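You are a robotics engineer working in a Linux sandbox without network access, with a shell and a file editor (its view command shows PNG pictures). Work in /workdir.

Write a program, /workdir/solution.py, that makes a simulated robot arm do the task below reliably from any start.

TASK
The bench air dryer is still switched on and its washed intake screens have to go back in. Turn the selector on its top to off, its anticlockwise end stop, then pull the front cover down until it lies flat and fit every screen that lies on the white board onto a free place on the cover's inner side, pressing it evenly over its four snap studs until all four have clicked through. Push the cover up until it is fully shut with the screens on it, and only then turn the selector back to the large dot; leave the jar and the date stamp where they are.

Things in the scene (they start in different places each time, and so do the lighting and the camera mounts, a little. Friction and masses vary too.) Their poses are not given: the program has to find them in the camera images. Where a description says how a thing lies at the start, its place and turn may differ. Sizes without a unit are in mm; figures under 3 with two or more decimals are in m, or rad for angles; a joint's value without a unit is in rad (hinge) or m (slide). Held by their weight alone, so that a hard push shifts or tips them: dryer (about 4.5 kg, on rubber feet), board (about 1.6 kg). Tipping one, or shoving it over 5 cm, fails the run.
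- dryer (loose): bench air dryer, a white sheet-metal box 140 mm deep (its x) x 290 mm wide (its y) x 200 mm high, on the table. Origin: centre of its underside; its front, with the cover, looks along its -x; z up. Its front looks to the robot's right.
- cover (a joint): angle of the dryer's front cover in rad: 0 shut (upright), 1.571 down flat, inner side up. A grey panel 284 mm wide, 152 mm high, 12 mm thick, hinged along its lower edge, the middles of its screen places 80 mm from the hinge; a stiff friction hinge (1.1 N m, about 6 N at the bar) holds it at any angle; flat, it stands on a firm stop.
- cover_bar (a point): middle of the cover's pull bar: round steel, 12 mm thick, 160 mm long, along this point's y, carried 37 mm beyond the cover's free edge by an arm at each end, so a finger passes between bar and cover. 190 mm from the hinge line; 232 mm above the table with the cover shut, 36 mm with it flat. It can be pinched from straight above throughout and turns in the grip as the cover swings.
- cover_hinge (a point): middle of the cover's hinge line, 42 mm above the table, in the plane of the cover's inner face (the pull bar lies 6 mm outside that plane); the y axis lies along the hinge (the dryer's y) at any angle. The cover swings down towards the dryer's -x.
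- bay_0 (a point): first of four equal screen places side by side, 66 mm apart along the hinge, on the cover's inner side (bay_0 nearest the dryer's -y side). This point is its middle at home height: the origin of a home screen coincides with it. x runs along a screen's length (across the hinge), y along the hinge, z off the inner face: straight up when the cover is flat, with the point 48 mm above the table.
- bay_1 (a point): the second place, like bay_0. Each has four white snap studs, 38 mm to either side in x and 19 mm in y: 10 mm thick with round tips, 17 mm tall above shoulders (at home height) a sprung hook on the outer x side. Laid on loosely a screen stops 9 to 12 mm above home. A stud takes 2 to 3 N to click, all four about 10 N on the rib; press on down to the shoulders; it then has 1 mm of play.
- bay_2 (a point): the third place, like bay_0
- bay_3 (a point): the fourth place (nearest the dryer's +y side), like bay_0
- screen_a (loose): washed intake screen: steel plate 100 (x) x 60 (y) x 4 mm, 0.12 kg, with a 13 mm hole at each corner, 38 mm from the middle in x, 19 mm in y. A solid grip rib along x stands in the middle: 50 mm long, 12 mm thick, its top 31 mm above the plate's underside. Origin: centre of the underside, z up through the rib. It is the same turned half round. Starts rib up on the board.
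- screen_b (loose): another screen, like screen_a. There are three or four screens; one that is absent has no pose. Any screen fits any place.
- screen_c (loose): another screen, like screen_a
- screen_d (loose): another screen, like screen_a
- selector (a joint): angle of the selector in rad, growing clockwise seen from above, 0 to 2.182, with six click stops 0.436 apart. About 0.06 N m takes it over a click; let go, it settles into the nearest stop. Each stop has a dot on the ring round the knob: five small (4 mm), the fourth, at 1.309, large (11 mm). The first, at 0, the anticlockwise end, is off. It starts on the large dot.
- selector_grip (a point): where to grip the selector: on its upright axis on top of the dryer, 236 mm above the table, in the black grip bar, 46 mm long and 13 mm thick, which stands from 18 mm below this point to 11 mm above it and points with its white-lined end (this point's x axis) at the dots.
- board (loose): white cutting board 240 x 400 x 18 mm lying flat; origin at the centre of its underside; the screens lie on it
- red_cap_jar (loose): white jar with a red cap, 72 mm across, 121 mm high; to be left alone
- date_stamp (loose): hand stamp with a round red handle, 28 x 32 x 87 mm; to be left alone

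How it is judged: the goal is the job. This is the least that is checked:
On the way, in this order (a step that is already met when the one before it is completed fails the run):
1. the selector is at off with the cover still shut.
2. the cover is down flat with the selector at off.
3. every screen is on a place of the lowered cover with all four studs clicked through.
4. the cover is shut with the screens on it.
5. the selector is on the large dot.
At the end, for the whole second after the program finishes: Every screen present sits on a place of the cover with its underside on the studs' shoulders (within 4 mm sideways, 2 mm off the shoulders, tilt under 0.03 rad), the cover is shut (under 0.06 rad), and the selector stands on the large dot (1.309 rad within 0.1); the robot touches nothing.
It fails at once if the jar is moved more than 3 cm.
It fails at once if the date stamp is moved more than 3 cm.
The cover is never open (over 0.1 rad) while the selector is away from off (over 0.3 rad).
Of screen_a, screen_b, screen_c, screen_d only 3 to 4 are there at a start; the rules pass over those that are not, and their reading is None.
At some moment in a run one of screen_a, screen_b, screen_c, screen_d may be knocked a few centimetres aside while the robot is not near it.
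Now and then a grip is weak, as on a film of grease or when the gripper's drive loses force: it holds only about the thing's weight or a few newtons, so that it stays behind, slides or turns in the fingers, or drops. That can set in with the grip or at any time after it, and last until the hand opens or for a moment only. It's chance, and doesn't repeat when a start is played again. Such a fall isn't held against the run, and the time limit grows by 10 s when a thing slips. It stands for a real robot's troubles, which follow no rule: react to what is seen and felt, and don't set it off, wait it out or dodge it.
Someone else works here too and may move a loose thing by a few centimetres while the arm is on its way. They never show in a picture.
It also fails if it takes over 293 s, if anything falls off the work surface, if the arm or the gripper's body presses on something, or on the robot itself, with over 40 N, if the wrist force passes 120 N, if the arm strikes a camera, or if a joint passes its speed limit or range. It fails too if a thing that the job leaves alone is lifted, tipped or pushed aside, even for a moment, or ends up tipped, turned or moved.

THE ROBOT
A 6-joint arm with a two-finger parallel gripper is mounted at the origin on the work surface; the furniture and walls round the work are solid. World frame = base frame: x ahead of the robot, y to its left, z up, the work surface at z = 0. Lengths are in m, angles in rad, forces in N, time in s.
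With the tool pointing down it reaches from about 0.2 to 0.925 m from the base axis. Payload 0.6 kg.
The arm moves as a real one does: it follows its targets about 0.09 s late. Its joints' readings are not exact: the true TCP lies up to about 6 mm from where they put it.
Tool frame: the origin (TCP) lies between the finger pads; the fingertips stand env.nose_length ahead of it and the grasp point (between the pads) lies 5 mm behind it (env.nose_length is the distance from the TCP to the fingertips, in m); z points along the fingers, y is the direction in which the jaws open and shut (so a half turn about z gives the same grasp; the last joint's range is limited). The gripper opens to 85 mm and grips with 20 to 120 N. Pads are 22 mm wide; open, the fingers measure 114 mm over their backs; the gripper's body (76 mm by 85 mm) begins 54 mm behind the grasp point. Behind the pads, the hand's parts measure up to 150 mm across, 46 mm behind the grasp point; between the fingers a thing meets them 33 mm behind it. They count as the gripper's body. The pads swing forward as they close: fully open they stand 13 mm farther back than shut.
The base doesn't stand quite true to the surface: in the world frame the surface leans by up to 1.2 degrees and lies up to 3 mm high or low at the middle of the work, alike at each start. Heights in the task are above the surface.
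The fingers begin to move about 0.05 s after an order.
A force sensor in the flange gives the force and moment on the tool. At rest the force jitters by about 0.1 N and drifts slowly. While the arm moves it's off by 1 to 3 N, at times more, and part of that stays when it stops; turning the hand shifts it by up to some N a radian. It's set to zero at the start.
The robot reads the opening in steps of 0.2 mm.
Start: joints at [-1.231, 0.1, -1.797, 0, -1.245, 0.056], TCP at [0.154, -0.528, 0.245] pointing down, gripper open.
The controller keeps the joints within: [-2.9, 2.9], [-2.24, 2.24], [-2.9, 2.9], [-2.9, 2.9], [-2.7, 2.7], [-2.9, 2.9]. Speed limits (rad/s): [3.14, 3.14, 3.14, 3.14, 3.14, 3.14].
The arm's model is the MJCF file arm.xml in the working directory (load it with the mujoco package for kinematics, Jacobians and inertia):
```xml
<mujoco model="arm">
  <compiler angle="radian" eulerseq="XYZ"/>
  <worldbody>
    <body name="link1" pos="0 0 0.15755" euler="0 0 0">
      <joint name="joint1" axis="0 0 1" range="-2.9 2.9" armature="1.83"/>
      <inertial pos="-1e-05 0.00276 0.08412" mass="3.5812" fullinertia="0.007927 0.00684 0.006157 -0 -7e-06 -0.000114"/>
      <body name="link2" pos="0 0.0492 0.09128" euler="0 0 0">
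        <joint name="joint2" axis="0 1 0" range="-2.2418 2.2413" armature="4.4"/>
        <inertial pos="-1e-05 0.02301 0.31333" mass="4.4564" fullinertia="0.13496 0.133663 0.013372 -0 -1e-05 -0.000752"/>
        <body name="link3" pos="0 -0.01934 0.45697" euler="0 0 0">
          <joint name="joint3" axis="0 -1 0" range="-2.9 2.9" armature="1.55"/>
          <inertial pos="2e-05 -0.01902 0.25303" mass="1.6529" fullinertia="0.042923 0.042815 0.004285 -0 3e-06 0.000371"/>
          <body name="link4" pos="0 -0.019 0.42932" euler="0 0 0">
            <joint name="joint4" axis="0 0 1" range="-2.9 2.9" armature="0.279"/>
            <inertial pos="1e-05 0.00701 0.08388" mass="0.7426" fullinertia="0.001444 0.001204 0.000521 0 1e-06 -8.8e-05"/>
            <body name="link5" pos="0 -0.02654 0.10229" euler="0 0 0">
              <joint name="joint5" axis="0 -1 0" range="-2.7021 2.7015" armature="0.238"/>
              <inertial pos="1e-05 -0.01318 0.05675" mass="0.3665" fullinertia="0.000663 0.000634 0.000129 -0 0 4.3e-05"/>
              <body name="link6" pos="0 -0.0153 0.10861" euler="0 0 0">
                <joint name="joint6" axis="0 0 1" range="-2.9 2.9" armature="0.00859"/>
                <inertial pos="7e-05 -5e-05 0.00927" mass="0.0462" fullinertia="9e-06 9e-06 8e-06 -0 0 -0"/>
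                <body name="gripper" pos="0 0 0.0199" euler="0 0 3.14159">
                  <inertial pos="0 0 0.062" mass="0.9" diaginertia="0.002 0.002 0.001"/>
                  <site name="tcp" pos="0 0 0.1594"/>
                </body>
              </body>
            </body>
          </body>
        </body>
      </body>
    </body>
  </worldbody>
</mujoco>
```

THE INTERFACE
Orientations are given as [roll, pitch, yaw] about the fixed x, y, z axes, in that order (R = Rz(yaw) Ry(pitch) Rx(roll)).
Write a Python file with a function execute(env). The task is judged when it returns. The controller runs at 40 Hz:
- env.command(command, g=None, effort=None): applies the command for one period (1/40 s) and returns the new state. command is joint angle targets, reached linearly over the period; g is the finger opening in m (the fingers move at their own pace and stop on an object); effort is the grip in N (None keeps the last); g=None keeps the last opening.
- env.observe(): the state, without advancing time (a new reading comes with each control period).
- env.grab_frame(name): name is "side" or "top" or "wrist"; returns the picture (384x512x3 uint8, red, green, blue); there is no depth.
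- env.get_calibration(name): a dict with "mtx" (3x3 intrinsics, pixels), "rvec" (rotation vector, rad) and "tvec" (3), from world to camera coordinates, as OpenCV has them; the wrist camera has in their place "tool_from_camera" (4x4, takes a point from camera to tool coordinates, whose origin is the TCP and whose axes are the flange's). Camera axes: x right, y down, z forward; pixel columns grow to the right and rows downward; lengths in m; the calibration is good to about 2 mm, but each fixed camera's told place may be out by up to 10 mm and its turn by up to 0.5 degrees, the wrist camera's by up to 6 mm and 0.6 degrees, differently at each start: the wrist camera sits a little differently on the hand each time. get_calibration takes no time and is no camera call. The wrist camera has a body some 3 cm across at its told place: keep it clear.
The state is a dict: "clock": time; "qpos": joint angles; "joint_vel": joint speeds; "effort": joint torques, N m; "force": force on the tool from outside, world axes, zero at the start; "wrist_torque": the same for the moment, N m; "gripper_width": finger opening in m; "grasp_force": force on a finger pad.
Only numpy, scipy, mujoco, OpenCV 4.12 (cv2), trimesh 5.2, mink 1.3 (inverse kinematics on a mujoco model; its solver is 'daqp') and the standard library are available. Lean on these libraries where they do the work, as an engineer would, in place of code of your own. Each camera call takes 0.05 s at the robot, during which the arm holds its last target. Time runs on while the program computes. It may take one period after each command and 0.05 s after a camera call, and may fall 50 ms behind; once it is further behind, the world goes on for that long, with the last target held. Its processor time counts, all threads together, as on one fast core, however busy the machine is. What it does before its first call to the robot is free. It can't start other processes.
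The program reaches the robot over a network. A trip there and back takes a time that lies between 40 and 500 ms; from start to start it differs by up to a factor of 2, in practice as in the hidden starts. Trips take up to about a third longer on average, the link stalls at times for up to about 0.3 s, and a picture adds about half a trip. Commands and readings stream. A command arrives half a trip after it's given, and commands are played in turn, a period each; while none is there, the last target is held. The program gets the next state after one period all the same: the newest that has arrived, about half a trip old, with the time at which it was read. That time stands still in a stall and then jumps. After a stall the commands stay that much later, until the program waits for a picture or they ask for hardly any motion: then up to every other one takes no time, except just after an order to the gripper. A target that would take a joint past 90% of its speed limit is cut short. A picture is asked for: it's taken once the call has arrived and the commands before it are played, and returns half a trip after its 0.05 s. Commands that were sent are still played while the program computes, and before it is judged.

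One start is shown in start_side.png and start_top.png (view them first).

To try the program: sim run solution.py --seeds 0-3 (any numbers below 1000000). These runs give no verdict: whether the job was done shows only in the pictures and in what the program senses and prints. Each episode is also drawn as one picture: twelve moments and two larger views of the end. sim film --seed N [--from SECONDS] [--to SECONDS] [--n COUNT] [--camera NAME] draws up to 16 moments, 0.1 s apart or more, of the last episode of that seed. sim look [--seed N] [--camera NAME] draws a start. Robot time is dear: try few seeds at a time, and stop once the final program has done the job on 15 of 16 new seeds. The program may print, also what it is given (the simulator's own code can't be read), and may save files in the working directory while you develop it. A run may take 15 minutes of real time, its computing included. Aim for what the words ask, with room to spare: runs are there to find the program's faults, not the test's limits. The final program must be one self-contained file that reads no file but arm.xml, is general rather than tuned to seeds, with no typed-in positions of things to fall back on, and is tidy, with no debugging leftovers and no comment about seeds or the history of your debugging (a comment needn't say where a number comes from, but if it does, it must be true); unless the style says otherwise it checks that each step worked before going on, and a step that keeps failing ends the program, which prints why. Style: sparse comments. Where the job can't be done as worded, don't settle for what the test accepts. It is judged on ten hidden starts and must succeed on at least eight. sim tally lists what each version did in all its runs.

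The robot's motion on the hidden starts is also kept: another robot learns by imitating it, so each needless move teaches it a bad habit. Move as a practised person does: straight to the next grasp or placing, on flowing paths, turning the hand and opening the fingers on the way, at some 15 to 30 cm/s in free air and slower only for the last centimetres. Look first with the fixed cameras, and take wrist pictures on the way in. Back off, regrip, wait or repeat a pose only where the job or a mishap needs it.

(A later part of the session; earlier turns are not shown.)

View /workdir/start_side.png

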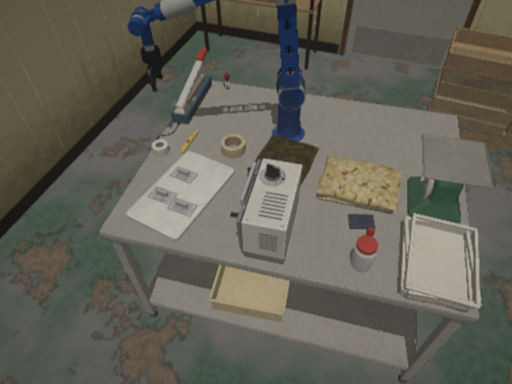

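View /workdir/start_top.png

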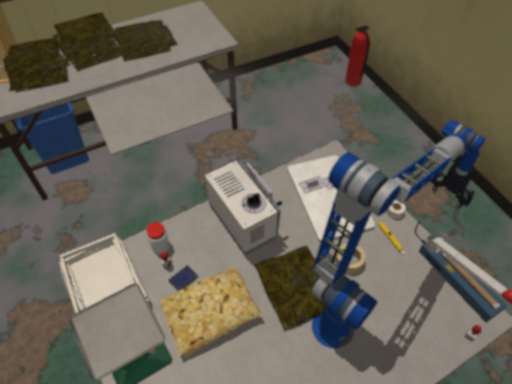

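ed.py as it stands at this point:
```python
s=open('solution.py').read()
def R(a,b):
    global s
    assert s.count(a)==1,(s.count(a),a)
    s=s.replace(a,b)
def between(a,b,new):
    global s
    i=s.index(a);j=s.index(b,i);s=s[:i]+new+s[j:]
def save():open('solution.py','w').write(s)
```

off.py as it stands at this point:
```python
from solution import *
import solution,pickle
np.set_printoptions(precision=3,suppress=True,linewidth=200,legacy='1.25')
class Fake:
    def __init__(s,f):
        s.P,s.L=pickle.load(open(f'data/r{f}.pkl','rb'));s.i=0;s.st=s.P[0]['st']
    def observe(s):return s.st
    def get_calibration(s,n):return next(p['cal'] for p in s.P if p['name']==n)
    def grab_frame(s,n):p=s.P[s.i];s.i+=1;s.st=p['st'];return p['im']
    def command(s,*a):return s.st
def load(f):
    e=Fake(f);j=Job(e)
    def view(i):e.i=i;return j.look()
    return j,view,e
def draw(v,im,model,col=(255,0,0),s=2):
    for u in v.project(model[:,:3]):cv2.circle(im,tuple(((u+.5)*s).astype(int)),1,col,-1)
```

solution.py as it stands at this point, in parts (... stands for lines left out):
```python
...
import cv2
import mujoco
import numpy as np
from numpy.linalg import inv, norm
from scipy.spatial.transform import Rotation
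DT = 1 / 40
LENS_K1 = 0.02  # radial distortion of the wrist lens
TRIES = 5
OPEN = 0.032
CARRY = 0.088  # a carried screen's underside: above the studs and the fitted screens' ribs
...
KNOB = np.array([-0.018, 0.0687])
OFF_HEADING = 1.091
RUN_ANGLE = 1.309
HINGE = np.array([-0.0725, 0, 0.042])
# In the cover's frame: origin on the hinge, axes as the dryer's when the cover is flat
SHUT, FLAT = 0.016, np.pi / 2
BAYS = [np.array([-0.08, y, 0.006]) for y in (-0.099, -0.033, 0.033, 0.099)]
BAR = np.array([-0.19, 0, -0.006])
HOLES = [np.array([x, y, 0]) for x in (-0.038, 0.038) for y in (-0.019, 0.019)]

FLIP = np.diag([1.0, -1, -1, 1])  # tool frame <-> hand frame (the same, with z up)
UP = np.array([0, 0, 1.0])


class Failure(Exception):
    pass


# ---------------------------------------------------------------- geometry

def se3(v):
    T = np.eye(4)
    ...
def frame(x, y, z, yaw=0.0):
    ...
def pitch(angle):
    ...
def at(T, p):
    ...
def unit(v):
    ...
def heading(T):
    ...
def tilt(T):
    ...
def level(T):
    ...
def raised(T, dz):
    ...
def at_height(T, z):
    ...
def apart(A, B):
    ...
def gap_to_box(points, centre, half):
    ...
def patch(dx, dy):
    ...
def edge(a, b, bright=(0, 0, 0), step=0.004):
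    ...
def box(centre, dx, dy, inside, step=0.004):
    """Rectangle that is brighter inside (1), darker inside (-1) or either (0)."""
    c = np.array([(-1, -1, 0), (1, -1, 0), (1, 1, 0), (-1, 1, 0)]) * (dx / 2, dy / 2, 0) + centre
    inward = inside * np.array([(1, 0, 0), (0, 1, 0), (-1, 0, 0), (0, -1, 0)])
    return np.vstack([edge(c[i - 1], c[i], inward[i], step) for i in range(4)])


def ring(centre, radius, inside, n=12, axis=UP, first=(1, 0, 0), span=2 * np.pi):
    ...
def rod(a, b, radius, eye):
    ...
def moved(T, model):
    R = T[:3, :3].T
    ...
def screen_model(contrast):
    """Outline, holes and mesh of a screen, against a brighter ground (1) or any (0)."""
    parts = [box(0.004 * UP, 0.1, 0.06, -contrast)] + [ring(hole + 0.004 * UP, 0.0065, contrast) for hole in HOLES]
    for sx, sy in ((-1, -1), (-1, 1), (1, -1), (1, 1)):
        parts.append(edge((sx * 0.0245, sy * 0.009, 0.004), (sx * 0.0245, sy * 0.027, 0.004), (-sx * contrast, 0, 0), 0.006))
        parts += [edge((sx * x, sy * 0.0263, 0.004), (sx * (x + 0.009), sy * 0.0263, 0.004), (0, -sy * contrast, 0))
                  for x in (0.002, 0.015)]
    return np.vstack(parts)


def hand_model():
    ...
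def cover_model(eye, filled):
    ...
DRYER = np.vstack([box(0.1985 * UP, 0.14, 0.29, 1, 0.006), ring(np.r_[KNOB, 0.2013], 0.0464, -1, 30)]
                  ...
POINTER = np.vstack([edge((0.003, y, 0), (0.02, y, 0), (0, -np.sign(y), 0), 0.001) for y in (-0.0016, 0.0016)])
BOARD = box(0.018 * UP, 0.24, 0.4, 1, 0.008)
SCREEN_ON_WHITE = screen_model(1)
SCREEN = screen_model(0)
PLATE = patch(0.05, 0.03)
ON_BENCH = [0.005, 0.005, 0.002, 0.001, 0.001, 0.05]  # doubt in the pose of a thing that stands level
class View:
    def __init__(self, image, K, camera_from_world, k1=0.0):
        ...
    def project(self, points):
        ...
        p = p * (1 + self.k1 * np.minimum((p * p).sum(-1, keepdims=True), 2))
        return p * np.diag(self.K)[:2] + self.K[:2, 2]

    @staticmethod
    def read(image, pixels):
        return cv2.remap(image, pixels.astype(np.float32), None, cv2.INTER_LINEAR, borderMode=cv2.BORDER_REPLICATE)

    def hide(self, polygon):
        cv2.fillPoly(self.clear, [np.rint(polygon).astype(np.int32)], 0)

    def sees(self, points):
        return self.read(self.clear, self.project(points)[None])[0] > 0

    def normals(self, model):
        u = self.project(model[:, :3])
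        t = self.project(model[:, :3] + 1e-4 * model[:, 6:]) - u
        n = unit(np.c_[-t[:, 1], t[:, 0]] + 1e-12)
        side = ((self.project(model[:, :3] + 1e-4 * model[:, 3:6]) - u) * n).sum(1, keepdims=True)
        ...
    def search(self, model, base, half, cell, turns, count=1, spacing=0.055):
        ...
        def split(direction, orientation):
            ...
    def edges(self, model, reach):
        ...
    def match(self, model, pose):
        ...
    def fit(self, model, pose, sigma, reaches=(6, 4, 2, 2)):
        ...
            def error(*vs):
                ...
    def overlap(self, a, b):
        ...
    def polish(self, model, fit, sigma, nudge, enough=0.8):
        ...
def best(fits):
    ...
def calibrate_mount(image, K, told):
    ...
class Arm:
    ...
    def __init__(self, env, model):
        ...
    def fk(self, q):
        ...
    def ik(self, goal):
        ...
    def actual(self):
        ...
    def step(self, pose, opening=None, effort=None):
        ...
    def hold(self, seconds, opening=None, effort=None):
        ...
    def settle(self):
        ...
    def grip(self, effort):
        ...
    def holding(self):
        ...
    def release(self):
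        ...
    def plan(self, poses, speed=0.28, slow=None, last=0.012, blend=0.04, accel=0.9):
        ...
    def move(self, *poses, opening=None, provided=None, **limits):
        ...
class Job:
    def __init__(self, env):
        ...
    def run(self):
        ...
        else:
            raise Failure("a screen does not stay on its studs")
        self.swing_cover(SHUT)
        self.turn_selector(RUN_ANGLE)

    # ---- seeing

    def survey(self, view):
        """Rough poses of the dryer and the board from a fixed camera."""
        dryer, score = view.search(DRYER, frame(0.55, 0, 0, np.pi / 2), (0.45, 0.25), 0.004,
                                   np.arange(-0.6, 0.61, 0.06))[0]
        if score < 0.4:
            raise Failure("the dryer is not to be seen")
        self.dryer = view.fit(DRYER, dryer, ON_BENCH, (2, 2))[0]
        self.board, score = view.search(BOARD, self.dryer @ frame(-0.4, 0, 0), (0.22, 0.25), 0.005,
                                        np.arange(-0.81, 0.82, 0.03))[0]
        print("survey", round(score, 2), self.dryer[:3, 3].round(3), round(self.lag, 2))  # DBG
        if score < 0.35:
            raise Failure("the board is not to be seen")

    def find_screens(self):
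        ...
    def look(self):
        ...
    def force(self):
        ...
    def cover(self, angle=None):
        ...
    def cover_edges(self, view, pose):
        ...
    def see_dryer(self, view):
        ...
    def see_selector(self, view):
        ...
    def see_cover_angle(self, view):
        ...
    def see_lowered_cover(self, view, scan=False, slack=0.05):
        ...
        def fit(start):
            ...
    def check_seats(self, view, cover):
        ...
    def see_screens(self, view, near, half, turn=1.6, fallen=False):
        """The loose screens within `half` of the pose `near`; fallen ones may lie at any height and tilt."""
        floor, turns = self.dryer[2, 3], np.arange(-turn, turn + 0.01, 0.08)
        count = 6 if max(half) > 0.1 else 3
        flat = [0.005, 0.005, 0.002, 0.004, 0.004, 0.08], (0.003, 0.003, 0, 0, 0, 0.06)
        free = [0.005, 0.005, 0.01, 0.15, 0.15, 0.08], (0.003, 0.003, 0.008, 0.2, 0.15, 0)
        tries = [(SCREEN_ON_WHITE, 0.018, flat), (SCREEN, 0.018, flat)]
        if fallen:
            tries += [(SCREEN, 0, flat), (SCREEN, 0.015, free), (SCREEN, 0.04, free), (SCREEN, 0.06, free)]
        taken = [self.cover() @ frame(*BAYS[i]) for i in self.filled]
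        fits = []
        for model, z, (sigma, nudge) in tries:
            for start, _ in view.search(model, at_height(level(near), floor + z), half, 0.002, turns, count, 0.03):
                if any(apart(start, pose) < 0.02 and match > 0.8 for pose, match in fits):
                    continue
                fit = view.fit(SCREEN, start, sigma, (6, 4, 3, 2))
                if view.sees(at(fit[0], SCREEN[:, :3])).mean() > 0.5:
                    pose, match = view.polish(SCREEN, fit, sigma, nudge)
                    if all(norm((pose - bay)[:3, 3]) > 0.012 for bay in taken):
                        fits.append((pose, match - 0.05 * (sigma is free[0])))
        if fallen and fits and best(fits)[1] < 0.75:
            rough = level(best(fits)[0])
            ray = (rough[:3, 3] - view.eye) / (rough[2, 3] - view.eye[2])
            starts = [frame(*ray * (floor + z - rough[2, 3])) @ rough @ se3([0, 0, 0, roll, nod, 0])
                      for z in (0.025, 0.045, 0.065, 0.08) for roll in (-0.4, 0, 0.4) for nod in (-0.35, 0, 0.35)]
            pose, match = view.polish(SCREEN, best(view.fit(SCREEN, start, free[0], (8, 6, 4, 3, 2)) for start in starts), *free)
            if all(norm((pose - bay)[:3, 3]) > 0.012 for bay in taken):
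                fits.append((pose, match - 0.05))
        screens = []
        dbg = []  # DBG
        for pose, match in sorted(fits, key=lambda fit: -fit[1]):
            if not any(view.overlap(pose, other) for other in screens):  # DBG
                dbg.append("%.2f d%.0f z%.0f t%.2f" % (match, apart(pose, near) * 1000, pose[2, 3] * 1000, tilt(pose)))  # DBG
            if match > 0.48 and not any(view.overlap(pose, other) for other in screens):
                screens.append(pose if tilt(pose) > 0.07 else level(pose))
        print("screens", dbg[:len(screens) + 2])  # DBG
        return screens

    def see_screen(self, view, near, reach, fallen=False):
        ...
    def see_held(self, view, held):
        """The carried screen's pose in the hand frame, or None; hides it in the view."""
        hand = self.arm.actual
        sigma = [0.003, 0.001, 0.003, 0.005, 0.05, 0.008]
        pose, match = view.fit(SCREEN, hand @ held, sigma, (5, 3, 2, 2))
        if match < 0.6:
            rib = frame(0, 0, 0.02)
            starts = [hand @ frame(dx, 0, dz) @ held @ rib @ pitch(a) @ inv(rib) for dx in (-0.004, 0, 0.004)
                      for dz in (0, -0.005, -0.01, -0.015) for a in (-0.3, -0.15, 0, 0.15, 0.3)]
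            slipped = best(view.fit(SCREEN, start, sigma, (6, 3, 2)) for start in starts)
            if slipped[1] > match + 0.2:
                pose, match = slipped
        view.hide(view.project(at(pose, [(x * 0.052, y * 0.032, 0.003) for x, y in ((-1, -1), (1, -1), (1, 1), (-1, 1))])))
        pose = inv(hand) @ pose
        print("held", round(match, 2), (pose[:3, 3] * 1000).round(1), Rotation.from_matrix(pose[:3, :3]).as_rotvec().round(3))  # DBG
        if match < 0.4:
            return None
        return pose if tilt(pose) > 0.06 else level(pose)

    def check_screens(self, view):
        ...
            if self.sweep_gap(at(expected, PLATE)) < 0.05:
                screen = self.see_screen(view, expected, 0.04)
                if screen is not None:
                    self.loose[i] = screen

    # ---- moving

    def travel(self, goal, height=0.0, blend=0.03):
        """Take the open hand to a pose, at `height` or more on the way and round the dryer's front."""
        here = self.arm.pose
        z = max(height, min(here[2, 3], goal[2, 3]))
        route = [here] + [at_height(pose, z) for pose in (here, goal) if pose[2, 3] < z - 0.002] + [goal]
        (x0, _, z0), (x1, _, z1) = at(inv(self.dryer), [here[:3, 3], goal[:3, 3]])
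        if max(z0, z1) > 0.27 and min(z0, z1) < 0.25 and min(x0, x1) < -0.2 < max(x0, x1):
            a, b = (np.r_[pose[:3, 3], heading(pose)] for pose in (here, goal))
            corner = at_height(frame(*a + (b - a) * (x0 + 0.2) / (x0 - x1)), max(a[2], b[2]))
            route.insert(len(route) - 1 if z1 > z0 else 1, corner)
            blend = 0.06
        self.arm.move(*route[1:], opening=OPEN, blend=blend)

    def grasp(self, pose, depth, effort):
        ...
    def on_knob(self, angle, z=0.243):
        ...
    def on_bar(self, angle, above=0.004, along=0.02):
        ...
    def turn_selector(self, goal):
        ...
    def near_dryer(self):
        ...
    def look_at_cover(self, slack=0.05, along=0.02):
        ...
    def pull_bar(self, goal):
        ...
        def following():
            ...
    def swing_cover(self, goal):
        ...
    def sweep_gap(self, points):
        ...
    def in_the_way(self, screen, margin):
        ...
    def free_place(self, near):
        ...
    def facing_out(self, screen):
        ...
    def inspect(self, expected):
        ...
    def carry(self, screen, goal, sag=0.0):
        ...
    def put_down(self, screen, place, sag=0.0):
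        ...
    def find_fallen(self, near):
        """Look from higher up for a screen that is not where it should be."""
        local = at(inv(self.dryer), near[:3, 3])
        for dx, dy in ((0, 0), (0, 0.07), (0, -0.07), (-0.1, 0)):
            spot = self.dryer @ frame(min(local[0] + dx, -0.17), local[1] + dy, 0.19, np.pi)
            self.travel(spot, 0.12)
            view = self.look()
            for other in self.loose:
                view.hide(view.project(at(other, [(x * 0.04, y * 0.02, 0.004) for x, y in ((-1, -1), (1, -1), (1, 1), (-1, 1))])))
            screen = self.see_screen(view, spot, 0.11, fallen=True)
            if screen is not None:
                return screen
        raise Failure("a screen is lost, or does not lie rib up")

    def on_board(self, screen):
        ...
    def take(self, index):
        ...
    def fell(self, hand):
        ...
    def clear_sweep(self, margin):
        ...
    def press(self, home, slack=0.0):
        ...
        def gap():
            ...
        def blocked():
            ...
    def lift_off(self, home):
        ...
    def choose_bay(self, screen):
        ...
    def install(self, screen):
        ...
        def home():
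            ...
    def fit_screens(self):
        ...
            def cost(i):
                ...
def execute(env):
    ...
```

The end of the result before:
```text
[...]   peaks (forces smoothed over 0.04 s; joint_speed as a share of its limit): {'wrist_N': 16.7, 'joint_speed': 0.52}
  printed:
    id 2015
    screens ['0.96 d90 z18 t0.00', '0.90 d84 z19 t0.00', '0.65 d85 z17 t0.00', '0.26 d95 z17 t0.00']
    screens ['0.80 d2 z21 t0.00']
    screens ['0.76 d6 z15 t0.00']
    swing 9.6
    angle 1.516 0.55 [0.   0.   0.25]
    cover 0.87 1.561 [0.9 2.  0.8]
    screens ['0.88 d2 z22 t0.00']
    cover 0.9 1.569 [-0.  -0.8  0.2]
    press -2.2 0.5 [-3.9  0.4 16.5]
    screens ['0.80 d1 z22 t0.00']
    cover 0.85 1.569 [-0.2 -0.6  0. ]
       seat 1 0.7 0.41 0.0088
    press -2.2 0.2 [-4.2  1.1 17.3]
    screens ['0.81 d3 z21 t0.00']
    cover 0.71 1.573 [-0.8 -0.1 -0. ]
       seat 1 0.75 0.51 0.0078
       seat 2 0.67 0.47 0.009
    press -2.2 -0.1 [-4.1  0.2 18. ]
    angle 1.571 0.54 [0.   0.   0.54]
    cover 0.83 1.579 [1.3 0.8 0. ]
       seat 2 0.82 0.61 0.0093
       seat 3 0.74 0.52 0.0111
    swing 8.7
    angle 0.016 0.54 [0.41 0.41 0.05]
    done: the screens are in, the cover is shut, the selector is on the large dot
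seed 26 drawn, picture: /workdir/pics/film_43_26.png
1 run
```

```bash
cd /workdir; python - <<'E'
from ed import *
R("""            seated = view.fit(SCREEN, home, [0.001, 0.001, 0.0005, 0.002, 0.002, 0.02], (3, 2, 2))[1]
            sigma = [0.001, 0.001, 0.002, 0.03, 0.03, 0.02]
""","""            sigma = [0.002, 0.002, 0.001, 0.003, 0.003, 0.02]
            seated = view.polish(SCREEN, view.fit(SCREEN, home, sigma, (3, 2, 2)), sigma, (0.0015, 0.0015, 0, 0, 0, 0), 0.65)[1]
            sigma = [0.001, 0.001, 0.002, 0.03, 0.03, 0.02]
""")
R("while 0.4 < fit[1] < enough","while 0.33 < fit[1] < enough")
R("        return SHUT if scores[angles < 0.04].max() > 0.6 * scores.max() else angles[scores.argmax()]",
"""        # Shadows and the cover's rim mimic the bar, so a cover thought shut needs clear evidence against it.
        shut = scores[angles < 0.04].max() >= (0.55 if self.angle == SHUT else 1) * scores.max()
        return SHUT if shut else angles[scores.argmax()]""")
R("(0.11, 0.17), 0.8)[:4]","(0.115, 0.18), 0.96)[:4]")
R("flat = [0.005, 0.005, 0.002, 0.004, 0.004, 0.08]","flat = [0.005, 0.005, 0.004, 0.004, 0.004, 0.08]")
R("if match > 0.48 and","if match > (0.5 if fallen else 0.45) and")
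save()
E
cat > t7.py <<'E'
from off import *
import glob,io,contextlib,time
for f in sorted(glob.glob('data/r*.pkl')):
    with contextlib.redirect_stdout(io.StringIO()):j,view,e=load(f[6:10])
    if 'find_screens' not in e.P[2]['tag']:continue
    j.travel=lambda *a:None;e.i=2;t=time.process_time();j.find_screens();print('     ',f,len(j.loose),round(time.process_time()-t,2))
E
OMP_NUM_THREADS=1 OPENBLAS_NUM_THREADS=1 python t7.py | grep -v board
```

```text
screens ['0.80 d83 z20 t0.00', '0.79 d82 z20 t0.00', '0.79 d77 z25 t0.00', '0.66 d78 z24 t0.00', '0.31 d66 z20 t0.00']
      data/r0503.pkl 4 1.07
screens ['0.94 d89 z20 t0.00', '0.88 d83 z22 t0.00', '0.67 d85 z18 t0.00', '0.28 d94 z19 t0.00']
      data/r2015.pkl 3 0.78
screens ['0.86 d87 z23 t0.00', '0.84 d88 z21 t0.00', '0.83 d75 z24 t0.00', '0.83 d84 z21 t0.00', '0.27 d68 z20 t0.00', '0.26 d68 z21 t0.00']
      data/r2480.pkl 4 0.55
screens ['0.83 d76 z20 t0.00', '0.63 d82 z17 t0.00', '0.59 d90 z13 t0.00', '0.23 d181 z17 t0.00', '0.22 d43 z16 t0.00']
      data/r3030.pkl 3 0.76
screens ['0.87 d85 z19 t0.00', '0.86 d81 z20 t0.00', '0.78 d77 z21 t0.00', '0.71 d81 z17 t0.00']
      data/r3261.pkl 4 0.81
screens ['0.76 d85 z24 t0.00', '0.74 d82 z22 t0.00', '0.58 d87 z21 t0.00', '0.23 d179 z20 t0.00', '0.22 d179 z20 t0.00']
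      data/r3485.pkl 3 0.82
screens ['0.87 d82 z21 t0.00', '0.78 d86 z20 t0.00', '0.73 d81 z21 t0.00', '0.63 d83 z17 t0.00', '0.26 d68 z19 t0.00']
      data/r5124.pkl 4 0.67
screens ['0.83 d79 z26 t0.00', '0.82 d81 z22 t0.00', '0.78 d80 z20 t0.00', '0.29 d56 z16 t0.00']
      data/r5415.pkl 3 0.77
screens ['0.91 d78 z22 t0.00', '0.90 d82 z21 t0.00', '0.83 d89 z21 t0.00', '0.81 d80 z21 t0.00']
      data/r6208.pkl 4 0.57
screens ['0.87 d88 z19 t0.00', '0.84 d83 z21 t0.00', '0.82 d75 z20 t0.00', '0.23 d180 z18 t0.00']
      data/r6957.pkl 3 0.5
screens ['0.87 d77 z18 t0.00', '0.74 d81 z22 t0.00', '0.65 d79 z17 t0.00', '0.24 d69 z20 t0.00']
      data/r7206.pkl 3 0.81
screens ['0.84 d81 z21 t0.00', '0.69 d80 z21 t0.00', '0.63 d76 z18 t0.00', '0.27 d179 z19 t0.00']
      data/r8895.pkl 3 0.68
```

```bash
cd /workdir; sed -i 's/flat = \[0.005, 0.005, 0.004,/flat = [0.005, 0.005, 0.002,/' solution.py; cp solution.py dbg_solution.py; sed -i '/# DBG/d' solution.py; python - <<'E'
from ed import *
R("""    def hide(self, polygon):
        cv2.fillPoly(self.clear, [np.rint(polygon).astype(np.int32)], 0)
""","""    def hide(self, polygon):
        cv2.fillPoly(self.clear, [np.rint(polygon).astype(np.int32)], 0)

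    def hide_plate(self, pose, dx, dy):
        self.hide(self.project(at(pose, CORNERS * (dx, dy, 0) + 0.003 * UP)))
""")
R("view.hide(view.project(at(pose, [(x * 0.052, y * 0.032, 0.003) for x, y in ((-1, -1), (1, -1), (1, 1), (-1, 1))])))","view.hide_plate(pose, 0.052, 0.032)")
R("view.hide(view.project(at(other, [(x * 0.04, y * 0.02, 0.004) for x, y in ((-1, -1), (1, -1), (1, 1), (-1, 1))])))","view.hide_plate(other, 0.04, 0.02)")
R("UP = np.array([0, 0, 1.0])\n","UP = np.array([0, 0, 1.0])\nCORNERS = np.array([(-1, -1, 0), (1, -1, 0), (1, 1, 0), (-1, 1, 0)])\n")
R("c = np.array([(-1, -1, 0), (1, -1, 0), (1, 1, 0), (-1, 1, 0)]) * (dx","c = CORNERS * (dx")
R("""        parts.append(edge((sx * 0.0245, sy * 0.009, 0.004), (sx * 0.0245, sy * 0.027, 0.004), (-sx * contrast, 0, 0), 0.006))
""","""        x = sx * 0.0245
        parts.append(edge((x, sy * 0.009, 0.004), (x, sy * 0.027, 0.004), (-sx * contrast, 0, 0), 0.006))
""")
R("""            seated = view.polish(SCREEN, view.fit(SCREEN, home, sigma, (3, 2, 2)), sigma, (0.0015, 0.0015, 0, 0, 0, 0), 0.65)[1]
""","""            fit = view.fit(SCREEN, home, sigma, (3, 2, 2))
            seated = view.polish(SCREEN, fit, sigma, (0.0015, 0.0015, 0, 0, 0, 0), 0.65)[1]
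""")
R("""            pose, match = view.polish(SCREEN, best(view.fit(SCREEN, start, free[0], (8, 6, 4, 3, 2)) for start in starts), *free)
""","""            fit = best(view.fit(SCREEN, start, free[0], (8, 6, 4, 3, 2)) for start in starts)
            pose, match = view.polish(SCREEN, fit, *free)
""")
R("    def survey(self","    def survey(self")
R("def travel(self, goal, height=0.0, blend=0.03):","def travel(self, goal, height=0.0):")
R("        here = self.arm.pose\n        z = max","        here, blend = self.arm.pose, 0.03\n        z = max")
save()
E
awk 'length>120{print FILENAME": "FNR}' solution.py; sed -n '/^class Job/,$p' solution.py
```

```text
class Job:
    def __init__(self, env):
        self.env = env
        self.arm = Arm(env, mujoco.MjModel.from_xml_path("arm.xml"))
        self.angle = SHUT  # of the cover
        self.filled = []  # bays, in the order of filling
        self.loose = []
        self.zero = np.zeros(3)
        wrist = env.get_calibration("wrist")
        start = env.observe()["clock"]
        side_image, wrist_image = env.grab_frame("side"), env.grab_frame("wrist")
        self.lag = (env.observe()["clock"] - start) / 3 + 0.09
        self.K = wrist["mtx"]
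        self.mount = calibrate_mount(wrist_image, self.K, wrist["tool_from_camera"])
        side = env.get_calibration("side")
        self.survey(View(side_image, side["mtx"], se3([*side["tvec"], *side["rvec"]])))

    def run(self):
        self.find_screens()
        self.clear_sweep(0.008)
        self.check_screens(self.turn_selector(0.0))
        if self.clear_sweep(0.002):
            self.look_at_cover()
        self.swing_cover(FLAT)
        for _ in range(TRIES):
            self.fit_screens()
            self.look_at_cover(along=max(0, BAYS[self.filled[-1]][1] + 0.015))  # with the last screen in view
            if not self.loose:
                break
        else:
            raise Failure("a screen does not stay on its studs")
        self.swing_cover(SHUT)
        self.turn_selector(RUN_ANGLE)

    # ---- seeing

    def survey(self, view):
        """Rough poses of the dryer and the board from a fixed camera."""
        dryer, score = view.search(DRYER, frame(0.55, 0, 0, np.pi / 2), (0.45, 0.25), 0.004,
                                   np.arange(-0.6, 0.61, 0.06))[0]
        if score < 0.4:
            raise Failure("the dryer is not to be seen")
        self.dryer = view.fit(DRYER, dryer, ON_BENCH, (2, 2))[0]
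        self.board, score = view.search(BOARD, self.dryer @ frame(-0.4, 0, 0), (0.22, 0.25), 0.005,
                                        np.arange(-0.81, 0.82, 0.03))[0]
        if score < 0.35:
            raise Failure("the board is not to be seen")

    def find_screens(self):
        """Look at the board from above, on the way to the dryer."""
        for height in (0.31, 0.36):
            self.travel(self.board @ frame(0.025, 0, height, np.pi))
            view = self.look()
            board = view.search(BOARD, self.board, (0.05, 0.05), 0.003, np.arange(-0.08, 0.09, 0.02))[0][0]
            board, match = view.fit(BOARD, board, ON_BENCH)
            if match > 0.4:
                # Most of the fixed camera's error at the board is there at the dryer too.
                self.dryer = frame(*0.7 * (board - self.board)[:2, 3], 0) @ self.dryer
                self.board = level(board)
            self.loose = self.see_screens(view, self.board, (0.115, 0.18), 0.96)[:4]
            if len(self.loose) >= 3:
                return
        raise Failure("fewer than three screens are to be seen on the board")

    def look(self):
        self.arm.hold(0.15)
        image = self.env.grab_frame("wrist")
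        self.arm.state = self.env.observe()
        self.zero = self.arm.state["force"]  # pictures are taken at rest, in free air
        tool = self.arm.actual @ FLIP
        view = View(image, self.K, inv(tool @ self.mount), LENS_K1)
        for side in (-1, 1):
            tip = view.project(at(tool, (0.008, side * self.arm.state["gripper_width"] / 2, 0.013)))
            finger = [(-3, -4), (25, -4), (48, 36), (92, 43), (300, 170), (-50, 170), (-50, 103), (0, 103)]
            view.hide(tip + np.multiply(finger, (side, 1)))
        return view

    def force(self):
        return self.arm.state["force"] - self.zero

    def cover(self, angle=None):
        return self.dryer @ frame(*HINGE) @ pitch(FLAT - (self.angle if angle is None else angle))

    def cover_edges(self, view, pose):
        return cover_model(at(inv(pose), view.eye), self.filled)

    def see_dryer(self, view):
        """Update the dryer's pose from its top."""
        knob = frame(*KNOB, 0.2)
        model = moved(inv(knob), DRYER)
        before = self.dryer @ knob
        found = view.search(DRYER, self.dryer, (0.07, 0.07), 0.0025, np.arange(-0.24, 0.25, 0.04), 3, 0.008)
        sigma = [0.01, 0.01, 0.005, 0.002, 0.002, 0.05]
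        fit = best(view.fit(model, pose @ knob, sigma) for pose, _ in found)
        pose, match = view.polish(model, fit, sigma, (0.005, 0.005, 0, 0, 0, 0.035))
        if match < 0.5:
            raise Failure("the dryer's top is not where it was")
        self.dryer = level(pose) @ inv(knob)

    def see_selector(self, view):
        """The stop at which the selector stands, or None if its white line does not show."""
        pose, score = view.search(POINTER, self.dryer @ frame(*KNOB, 0.247, OFF_HEADING), (0.003, 0.003), 0.0007,
                                  -np.arange(-0.2, 2.4, 0.04))[0]
        if score < 0.65:
            return None
        return 0.4363 * round((OFF_HEADING - heading(inv(self.dryer) @ pose)) / 0.4363)

    def see_cover_angle(self, view):
        angles = np.arange(0, FLAT + 0.004, FLAT / 200)
        models = [self.cover_edges(view, self.cover(a)) for a in angles[::10]]
        scores = [view.match(models[round(i / 10)], self.cover(a)) for i, a in enumerate(angles)]
        scores = np.convolve(np.pad(scores, 1, "edge"), (0.25, 0.5, 0.25), "valid")
        # Shadows and the cover's rim mimic the bar, so a cover thought shut needs clear evidence against it.
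        shut = scores[angles < 0.04].max() >= (0.55 if self.angle == SHUT else 1) * scores.max()
        return SHUT if shut else angles[scores.argmax()]

    def see_lowered_cover(self, view, scan=False, slack=0.05):
        """Update the dryer's pose and the cover's angle from the cover's inner side."""
        before = self.cover()
        middle = frame(BAYS[0][0], 0, 0)
        # Fitted screens hide the features that give the cover's height, so that is kept from before.
        sigma = [0.005, 0.005, 0.0001 if self.filled else 0.002, 0.003, 0.03 if scan else 0.002, 0.03]

        def fit(start):
            model = self.cover_edges(view, start)
            pose, match = view.fit(model, start, sigma)
            explained = match * view.sees(at(pose, model[:, :3])).sum()
            return pose, explained * (1 - apart(pose @ middle, before @ middle)), match

        found = view.search(moved(inv(middle), self.cover_edges(view, before)), before @ middle, (0.05, 0.05),
                            0.0025, np.arange(-0.16, 0.17, 0.04), 3, 0.012)
        starts = [before] + [pose @ inv(middle) for pose, _ in found]
        if scan:
            starts.append(self.cover(self.see_cover_angle(view)))
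        first = best(map(fit, starts))
        # The bays repeat, so a fit that is one bay off looks nearly as good.
        pose, _, match = best([first] + [fit(first[0] @ frame(0, dy, 0)) for dy in (-0.066, 0.066)])
        angle = FLAT - np.arcsin(np.clip(-pose[2, 0], -1, 1))
        if match < 0.35:
            raise Failure("the cover is not where it was")
        self.angle = FLAT if angle > FLAT - slack else angle
        yaw = np.arctan2(-pose[0, 1], pose[1, 1])
        in_dryer = HINGE + (pitch(FLAT - self.angle) @ middle)[:3, 3]
        self.dryer = frame(*(pose @ middle)[:3, 3], yaw) @ frame(*-in_dryer)
        if self.angle == FLAT:
            self.check_seats(view, pose)

    def check_seats(self, view, cover):
        """Count a fitted screen as loose again if the picture does not show it home."""
        for i in list(self.filled):
            home = cover @ frame(*BAYS[i])
            if view.sees(at(home, SCREEN[:, :3])).mean() < 0.5:
                continue
            sigma = [0.002, 0.002, 0.001, 0.003, 0.003, 0.02]
            fit = view.fit(SCREEN, home, sigma, (3, 2, 2))
            seated = view.polish(SCREEN, fit, sigma, (0.0015, 0.0015, 0, 0, 0, 0), 0.65)[1]
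            sigma = [0.001, 0.001, 0.002, 0.03, 0.03, 0.02]
            pose, proud = best(view.fit(SCREEN, home @ frame(0, 0, z) @ pitch(a), sigma, (3, 2, 2))
                               for z, a in ((0.01, 0), (0.005, 0.12), (0.005, -0.12)))
            if seated < 0.3 or (proud > seated + 0.2 and at(inv(home) @ pose, HOLES)[:, 2].max() > 0.006):
                print("a screen is not home on its studs")
                self.filled.remove(i)
                self.loose.append(raised(home, 0.01))

    def see_screens(self, view, near, half, turn=1.6, fallen=False):
        """The loose screens within `half` of the pose `near`; fallen ones may lie at any height and tilt."""
        floor, turns = self.dryer[2, 3], np.arange(-turn, turn + 0.01, 0.08)
        count = 6 if max(half) > 0.1 else 3
        flat = [0.005, 0.005, 0.002, 0.004, 0.004, 0.08], (0.003, 0.003, 0, 0, 0, 0.06)
        free = [0.005, 0.005, 0.01, 0.15, 0.15, 0.08], (0.003, 0.003, 0.008, 0.2, 0.15, 0)
        tries = [(SCREEN_ON_WHITE, 0.018, flat), (SCREEN, 0.018, flat)]
        if fallen:
            tries += [(SCREEN, 0, flat), (SCREEN, 0.015, free), (SCREEN, 0.04, free), (SCREEN, 0.06, free)]
        taken = [self.cover() @ frame(*BAYS[i]) for i in self.filled]
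        fits = []
        for model, z, (sigma, nudge) in tries:
            for start, _ in view.search(model, at_height(level(near), floor + z), half, 0.002, turns, count, 0.03):
                if any(apart(start, pose) < 0.02 and match > 0.8 for pose, match in fits):
                    continue
                fit = view.fit(SCREEN, start, sigma, (6, 4, 3, 2))
                if view.sees(at(fit[0], SCREEN[:, :3])).mean() > 0.5:
                    pose, match = view.polish(SCREEN, fit, sigma, nudge)
                    if all(norm((pose - bay)[:3, 3]) > 0.012 for bay in taken):
                        fits.append((pose, match - 0.05 * (sigma is free[0])))
        if fallen and fits and best(fits)[1] < 0.75:
            rough = level(best(fits)[0])
            ray = (rough[:3, 3] - view.eye) / (rough[2, 3] - view.eye[2])
            starts = [frame(*ray * (floor + z - rough[2, 3])) @ rough @ se3([0, 0, 0, roll, nod, 0])
                      for z in (0.025, 0.045, 0.065, 0.08) for roll in (-0.4, 0, 0.4) for nod in (-0.35, 0, 0.35)]
            fit = best(view.fit(SCREEN, start, free[0], (8, 6, 4, 3, 2)) for start in starts)
            pose, match = view.polish(SCREEN, fit, *free)
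            if all(norm((pose - bay)[:3, 3]) > 0.012 for bay in taken):
                fits.append((pose, match - 0.05))
        screens = []
        for pose, match in sorted(fits, key=lambda fit: -fit[1]):
            if match > (0.5 if fallen else 0.45) and not any(view.overlap(pose, other) for other in screens):
                screens.append(pose if tilt(pose) > 0.07 else level(pose))
        return screens

    def see_screen(self, view, near, reach, fallen=False):
        screens = [] if fallen else self.see_screens(view, near, (0.012, 0.012), 0.16)
        screens = screens or self.see_screens(view, near, (reach, reach), fallen=fallen)
        return min(screens, key=lambda screen: apart(screen, near), default=None)

    def see_held(self, view, held):
        """The carried screen's pose in the hand frame, or None; hides it in the view."""
        hand = self.arm.actual
        sigma = [0.003, 0.001, 0.003, 0.005, 0.05, 0.008]
        pose, match = view.fit(SCREEN, hand @ held, sigma, (5, 3, 2, 2))
        if match < 0.6:
            rib = frame(0, 0, 0.02)
            starts = [hand @ frame(dx, 0, dz) @ held @ rib @ pitch(a) @ inv(rib) for dx in (-0.004, 0, 0.004)
                      for dz in (0, -0.005, -0.01, -0.015) for a in (-0.3, -0.15, 0, 0.15, 0.3)]
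            slipped = best(view.fit(SCREEN, start, sigma, (6, 3, 2)) for start in starts)
            if slipped[1] > match + 0.2:
                pose, match = slipped
        view.hide_plate(pose, 0.052, 0.032)
        pose = inv(hand) @ pose
        if match < 0.4:
            return None
        return pose if tilt(pose) > 0.06 else level(pose)

    def check_screens(self, view):
        """Update the screens in front of the cover from a picture taken above the dryer."""
        for i, expected in enumerate(self.loose):
            if self.sweep_gap(at(expected, PLATE)) < 0.05:
                screen = self.see_screen(view, expected, 0.04)
                if screen is not None:
                    self.loose[i] = screen

    # ---- moving

    def travel(self, goal, height=0.0):
        """Take the open hand to a pose, at `height` or more on the way and round the dryer's front."""
        here, blend = self.arm.pose, 0.03
        z = max(height, min(here[2, 3], goal[2, 3]))
        route = [here] + [at_height(pose, z) for pose in (here, goal) if pose[2, 3] < z - 0.002] + [goal]
        (x0, _, z0), (x1, _, z1) = at(inv(self.dryer), [here[:3, 3], goal[:3, 3]])
        if max(z0, z1) > 0.27 and min(z0, z1) < 0.25 and min(x0, x1) < -0.2 < max(x0, x1):
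            a, b = (np.r_[pose[:3, 3], heading(pose)] for pose in (here, goal))
            corner = at_height(frame(*a + (b - a) * (x0 + 0.2) / (x0 - x1)), max(a[2], b[2]))
            route.insert(len(route) - 1 if z1 > z0 else 1, corner)
            blend = 0.06
        self.arm.move(*route[1:], opening=OPEN, blend=blend)

    def grasp(self, pose, depth, effort):
        """Lower the open fingers `depth` round a bar or rib and close them; backs off if that goes wrong."""
        arm = self.arm
        landed = arm.move(pose @ frame(0, 0, depth + 0.012), pose, opening=OPEN, blend=0.015, last=depth,
                          slow=min(0.06, 0.012 / self.lag), provided=lambda: self.force()[2] < 10)
        if landed is None:
            if arm.grip(effort) and norm(self.force()) < 22:
                return True
            arm.release()
        print("the fingers missed their grip")
        arm.move(pose @ frame(0, 0, depth + 0.012))
        return False

    # ---- selector

    def on_knob(self, angle, z=0.243):
        return self.dryer @ frame(*KNOB, z, OFF_HEADING - angle + np.pi)

    def on_bar(self, angle, above=0.004, along=0.02):
        return frame(*at(self.cover(angle), BAR + (0, along, 0)) + above * UP, heading(self.dryer) - np.pi / 2)

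    def turn_selector(self, goal):
        """Gives the picture that shows the selector at its goal."""
        arm, angle = self.arm, RUN_ANGLE - goal
        for attempt in range(TRIES + 1):
            self.travel(self.on_knob(angle, 0.288), 0.28 if arm.pose[2, 3] > 0.2 and self.near_dryer() else 0.1)
            view = self.look()
            self.see_dryer(view)
            seen = self.see_selector(view)
            if seen is not None and abs(seen - goal) < 0.1:
                return view
            if attempt == TRIES:
                raise Failure("the selector is not seen to stand at its stop")
            if seen is None:
                continue
            angle = seen
            if goal > 0 and angle < 0.1:
                self.angle = self.see_cover_angle(view)
                if self.angle != SHUT:
                    self.swing_cover(SHUT)
                    continue
            if self.grasp(self.on_knob(angle), 0.018, 30):
                arm.move(self.on_knob(goal), speed=0.24, provided=lambda: norm(self.force()) < 25)
                arm.hold(0.1)
                arm.release()
                angle = OFF_HEADING - heading(inv(self.dryer) @ arm.pose @ frame(0, 0, 0, np.pi))

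    def near_dryer(self):
        return at(inv(self.dryer), self.arm.pose[:3, 3])[0] > -0.2

    # ---- cover

    def look_at_cover(self, slack=0.05, along=0.02):
        """Look from above the bar; a cover within `slack` of flat is taken as flat."""
        hover = raised(self.on_bar(self.angle, along=along), 0.07 if self.angle > 0.6 else 0.05)
        self.travel(hover, hover[2, 3] if self.angle > 0.1 or self.near_dryer() else 0.1)
        view = self.look()
        if self.angle > 0.6:
            self.see_lowered_cover(view, scan=True, slack=slack)
        else:
            self.see_dryer(view)
            self.angle = self.see_cover_angle(view)

    def pull_bar(self, goal):
        """Grip the bar and take it round the hinge; true if the cover's stop is felt at the end."""
        arm = self.arm
        # The bar rolls towards the fingertips as the cover rises, so that grip starts deeper.
        start = (self.angle, 0.004 if goal == FLAT else 0.001)
        end = (FLAT + 0.01, 0.004) if goal == FLAT else (SHUT - 0.016, 0.006)
        if not self.grasp(self.on_bar(*start), 0.022, 40):
            return False

        def following():
            return arm.holding() and norm(self.force()) < 32

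        arc = [self.on_bar(*p) for p in np.linspace(start, end, 16)[1:]]
        lost = arm.move(*arc, speed=0.17, slow=0.04, provided=following)
        if lost is None:
            arm.settle()
            lost = None if following() else arm.actual
        resistance = self.force() @ (UP if goal == FLAT else -self.dryer[:3, 0])
        arm.release()
        if lost is None:
            self.angle = goal
            return resistance > (7.5 if goal == FLAT else 4)
        print("the cover did not follow the hand")
        x, _, z = at(inv(self.dryer), lost[:3, 3]) - HINGE
        self.angle = np.clip(np.arctan2(-x, z), SHUT, FLAT)
        return False

    def swing_cover(self, goal):
        for _ in range(TRIES):
            felt = self.pull_bar(goal)
            if felt and goal == SHUT:  # the picture at the selector confirms it
                return
            self.look_at_cover(0.05 if felt or goal == SHUT else 0.025)
            if self.angle == goal:
                return
        raise Failure("the cover does not swing to its end")

    # ---- screens

    def sweep_gap(self, points):
        """Distance from points on the bench to the lowered cover and its bar."""
        p = at(inv(self.cover(FLAT)), points)
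        return np.minimum(gap_to_box(p, (-0.076, 0), (0.076, 0.142)), gap_to_box(p, (-0.17, 0), (0.026, 0.086)))

    def in_the_way(self, screen, margin):
        rib, fingers = at(screen, patch(0.025, 0.006)), at(screen, patch(0.011, 0.031))
        hand = gap_to_box(at(inv(self.on_bar(FLAT)), rib), (0, 0), (0.012, 0.031))
        return min(self.sweep_gap(rib), self.sweep_gap(fingers), hand) < margin

    def free_place(self, near):
        """The nearest place on the board that is clear of the cover and of the other screens."""
        yaw = heading(self.board)
        places = [frame(*at(self.board, (x, y, 0))[:2], self.dryer[2, 3] + 0.018, yaw)
                  for x in np.arange(-0.08, 0.081, 0.01) for y in np.arange(-0.18, 0.181, 0.01)]
        for place in sorted(places, key=lambda place: apart(place, near)):
            plate = at(place, PLATE)
            if (self.sweep_gap(plate) > 0.015 and not self.in_the_way(place, 0.02)
                    and all(gap_to_box(at(inv(other), plate), (0, 0), (0.05, 0.03)) > 0.014 for other in self.loose)):
                return place
        raise Failure("the board has no free place for a screen")

    def facing_out(self, screen):
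        """Of a screen's two equal poses, the one that keeps the camera away from the dryer."""
        outward = heading(self.dryer) + np.pi + 0.25
        return screen if np.cos(heading(screen) - outward) > 0 else screen @ frame(0, 0, 0, np.pi)

    def inspect(self, expected):
        """Look at a screen from just above; gives its pose, or None if it is not there."""
        fallen = not self.on_board(expected)
        hover = self.facing_out(level(expected)) @ frame(0 if fallen else -0.015, 0, 0.08 if fallen else 0.07)
        over_cover = self.angle > 1 and min(self.sweep_gap(p[None, :3, 3]) for p in (self.arm.pose, hover)) < 0.03
        self.travel(hover, max(0.11 if over_cover else 0.08, hover[2, 3] if fallen else 0))
        return self.see_screen(self.look(), expected, 0.065, fallen)

    def carry(self, screen, goal, sag=0.0):
        """Lift the gripped screen and take the hand to `goal`; gives the place of a drop, else None."""
        start, via = self.arm.pose, []
        if self.angle == FLAT and screen[2, 3] < 0.03 and self.sweep_gap(at(screen, PLATE)) < 0.003:
            out = -self.dryer[:3, 0]
            slide = next(d for d in np.arange(0, 0.2, 0.005) if self.sweep_gap(at(screen, PLATE) + d * out) > 0.006)
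            via = [raised(start, 0.003), frame(*slide * out + 0.003 * UP) @ start]
            self.arm.move(*via, speed=0.08, blend=0.003)
            start = via[-1]
        z = max(self.dryer[2, 3] + (CARRY if self.angle == FLAT else 0.058) + 0.021 + sag, start[2, 3] + 0.01)
        via = [at_height(start, z + 0.004)] + ([at_height(goal, z)] if goal[2, 3] < z - 0.01 else [])
        return self.arm.move(*via, goal, provided=self.arm.holding, blend=0.02, speed=0.25,
                             slow=0.06 if len(via) > 1 else None)

    def put_down(self, screen, place, sag=0.0):
        """Lay the gripped screen, hanging `sag` lower than it was gripped, on the board; gives its pose."""
        place = self.facing_out(place)
        lost = self.carry(screen, place @ frame(0, 0, 0.0215 + sag), sag)
        self.arm.release()
        return place if lost is None else self.fell(lost)

    def find_fallen(self, near):
        """Look from higher up for a screen that is not where it should be."""
        local = at(inv(self.dryer), near[:3, 3])
        for dx, dy in ((0, 0), (0, 0.07), (0, -0.07), (-0.1, 0)):
            spot = self.dryer @ frame(min(local[0] + dx, -0.17), local[1] + dy, 0.19, np.pi)
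            self.travel(spot, 0.12)
            view = self.look()
            for other in self.loose:
                view.hide_plate(other, 0.04, 0.02)
            screen = self.see_screen(view, spot, 0.11, fallen=True)
            if screen is not None:
                return screen
        raise Failure("a screen is lost, or does not lie rib up")

    def on_board(self, screen):
        return (tilt(screen) < 0.05 and abs(screen[2, 3] - self.dryer[2, 3] - 0.018) < 0.008
                and (abs(at(inv(self.board), screen[:3, 3])[:2]) < (0.11, 0.19)).all())

    def take(self, index):
        """Grip a screen by its rib; gives its pose."""
        expected = self.loose.pop(index)
        for _ in range(TRIES + 2):
            screen = self.inspect(expected)
            if screen is None:
                expected = self.find_fallen(expected)
                continue
            for i, other in enumerate(self.loose):
                if apart(other, screen) < min(0.045, apart(expected, screen)):
                    self.loose[i] = expected
            shift, expected = apart(screen, expected), self.facing_out(screen)
            if shift > 0.03 and not self.on_board(screen):
                continue  # a tilted screen is measured well only from straight above
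            if self.grasp(expected @ frame(0, 0, 0.021), 0.024, 60):
                return expected
        raise Failure("a screen cannot be gripped")

    def fell(self, hand):
        """Where to look for a screen that left the fingers with the hand at this pose."""
        print("a screen slipped from the fingers")
        x, y, _ = at(inv(self.dryer), hand[:3, 3])
        return self.dryer @ frame(min(x, -0.155), y, 0.055, heading(inv(self.dryer) @ hand))

    def clear_sweep(self, margin):
        """Move aside the screens on which the cover would come down; true if there were any."""
        for count in range(2 * TRIES):
            blocking = [i for i, screen in enumerate(self.loose) if self.in_the_way(screen, margin)]
            if not blocking:
                return count > 0
            screen = self.take(min(blocking, key=lambda i: apart(self.loose[i], self.arm.pose)))
            self.loose.append(self.put_down(screen, self.free_place(screen)))
        raise Failure("the cover's way cannot be cleared")

    def press(self, home, slack=0.0):
        """Press the held screen down to the hand pose `home`; true if it reaches the shoulders.

        `slack` is how far it has slid out of the fingers, and so may slide back.
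        """
        arm = self.arm
        if (arm.pose - home)[2, 3] > 0.018:
            arm.move(raised(home, min(0.028, (arm.pose - home)[2, 3])), raised(home, 0.017), speed=0.12, blend=0.01)
        else:
            arm.move(at_height(home, arm.pose[2, 3]), speed=0.05)
        height = (arm.pose - home)[2, 3]

        # A screen meets the hooks 12 mm or less above home and clicks through at about 6 mm.
        def gap():
            return (arm.actual - home)[2, 3]

        def blocked():
            return norm(self.force()[:2]) > 16 or self.force()[2] > (10 if gap() > 0.013 else 28)

        while height > -0.002 and self.force()[2] < 20:
            if blocked():
                return False
            height -= DT * np.clip(0.005 / self.lag, 0.008, 0.025)
            arm.step(raised(home, height))
        while True:
            arm.settle()
            if gap() < 0.0045 and self.force()[2] > 15.5:
                return arm.holding()
            if blocked() or height < -0.012 - slack:
                return False
            height -= np.clip((20 - self.force()[2]) / 7000, 0.001, 0.0025)
            arm.move(raised(home, height))
            arm.hold(self.lag - 0.1)

    def lift_off(self, home):
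        """Raise a screen that did not go home; false, and back down, if a hook has caught it."""
        arm, low = self.arm, self.arm.actual[2, 3]
        if low > home[2, 3] + 0.012:
            return True
        arm.move(at_height(arm.pose, low + 0.005))
        arm.hold(self.lag)
        if self.force()[2] > -7:
            return True
        arm.move(at_height(arm.pose, low))
        arm.hold(self.lag)
        return False

    def choose_bay(self, screen):
        """The nearest free bay; of four screens the last gets a middle one, where the cover shows best."""
        free = {i: apart(self.cover() @ frame(*BAYS[i]), screen) for i in range(4) if i not in self.filled}
        middle = free.keys() & {1, 2}
        if len(free) > 1 and len(self.loose) + 1 == len(free) and len(middle) == 1 and min(free.values()) > 0.01:
            del free[middle.pop()]
        return min(free, key=free.get)

    def install(self, screen):
        """Take the gripped screen to a free bay and press it home; gives its pose if it ends up loose."""
        arm, held = self.arm, frame(0, 0, -0.021)
        bay = self.choose_bay(screen)

        def home():
            return self.cover() @ frame(*BAYS[bay], np.pi) @ inv(held)

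        offset = inv(home()) @ arm.pose
        on_studs = norm(offset[:2, 3]) < 0.004 and offset[2, 3] < 0.015 and abs(heading(offset)) < 0.08
        lost = None if on_studs else self.carry(screen, raised(home(), CARRY - 0.048))
        for _ in range(TRIES):
            if not on_studs:
                view = None if lost is not None else self.look()
                held = self.see_held(view, held) if view and arm.holding() else None
                if held is None:
                    arm.release()
                    return self.fell(arm.pose if lost is None else lost)
                if tilt(held) > 0.2:
                    print("a screen turned in the fingers")
                    sag = -at(held, PLATE)[:, 2].min() - 0.021
                    return self.put_down(arm.pose @ held, self.free_place(arm.pose), sag)
                before = home()
                self.see_lowered_cover(view)
            if on_studs or apart(home(), before) < 0.015:
                if self.press(home(), max(0, -0.021 - held[2, 3])):
                    arm.move(raised(arm.pose, 0.0005 + (arm.actual - arm.pose)[2, 3]))
                    arm.release()
                    self.filled.append(bay)
                    return None
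                print("a screen did not go home")
                on_studs = not self.lift_off(home())
                if on_studs:
                    continue
            hover = raised(home(), CARRY - 0.048)
            lost = arm.move(at_height(arm.pose, hover[2, 3]), hover, provided=arm.holding, blend=0.01)
        raise Failure("a screen does not go onto its studs")

    def fit_screens(self):
        for _ in range(4 + 2 * TRIES):
            if not self.loose:
                return

            def cost(i):
                screen = self.loose[i]
                covered = self.sweep_gap(at(screen, PLATE)) < 0.003
                return apart(screen, self.arm.pose) + (covered if self.on_board(screen) else -1)

            left = self.install(self.take(min(range(len(self.loose)), key=cost)))
            if left is not None:
                self.loose.append(left)
        if self.loose:
            raise Failure("the screens keep slipping")


def execute(env):
    try:
        Job(env).run()
        print("done: the screens are in, the cover is shut, the selector is on the large dot")
    except Failure as failure:
        print("stopped:", failure)
```

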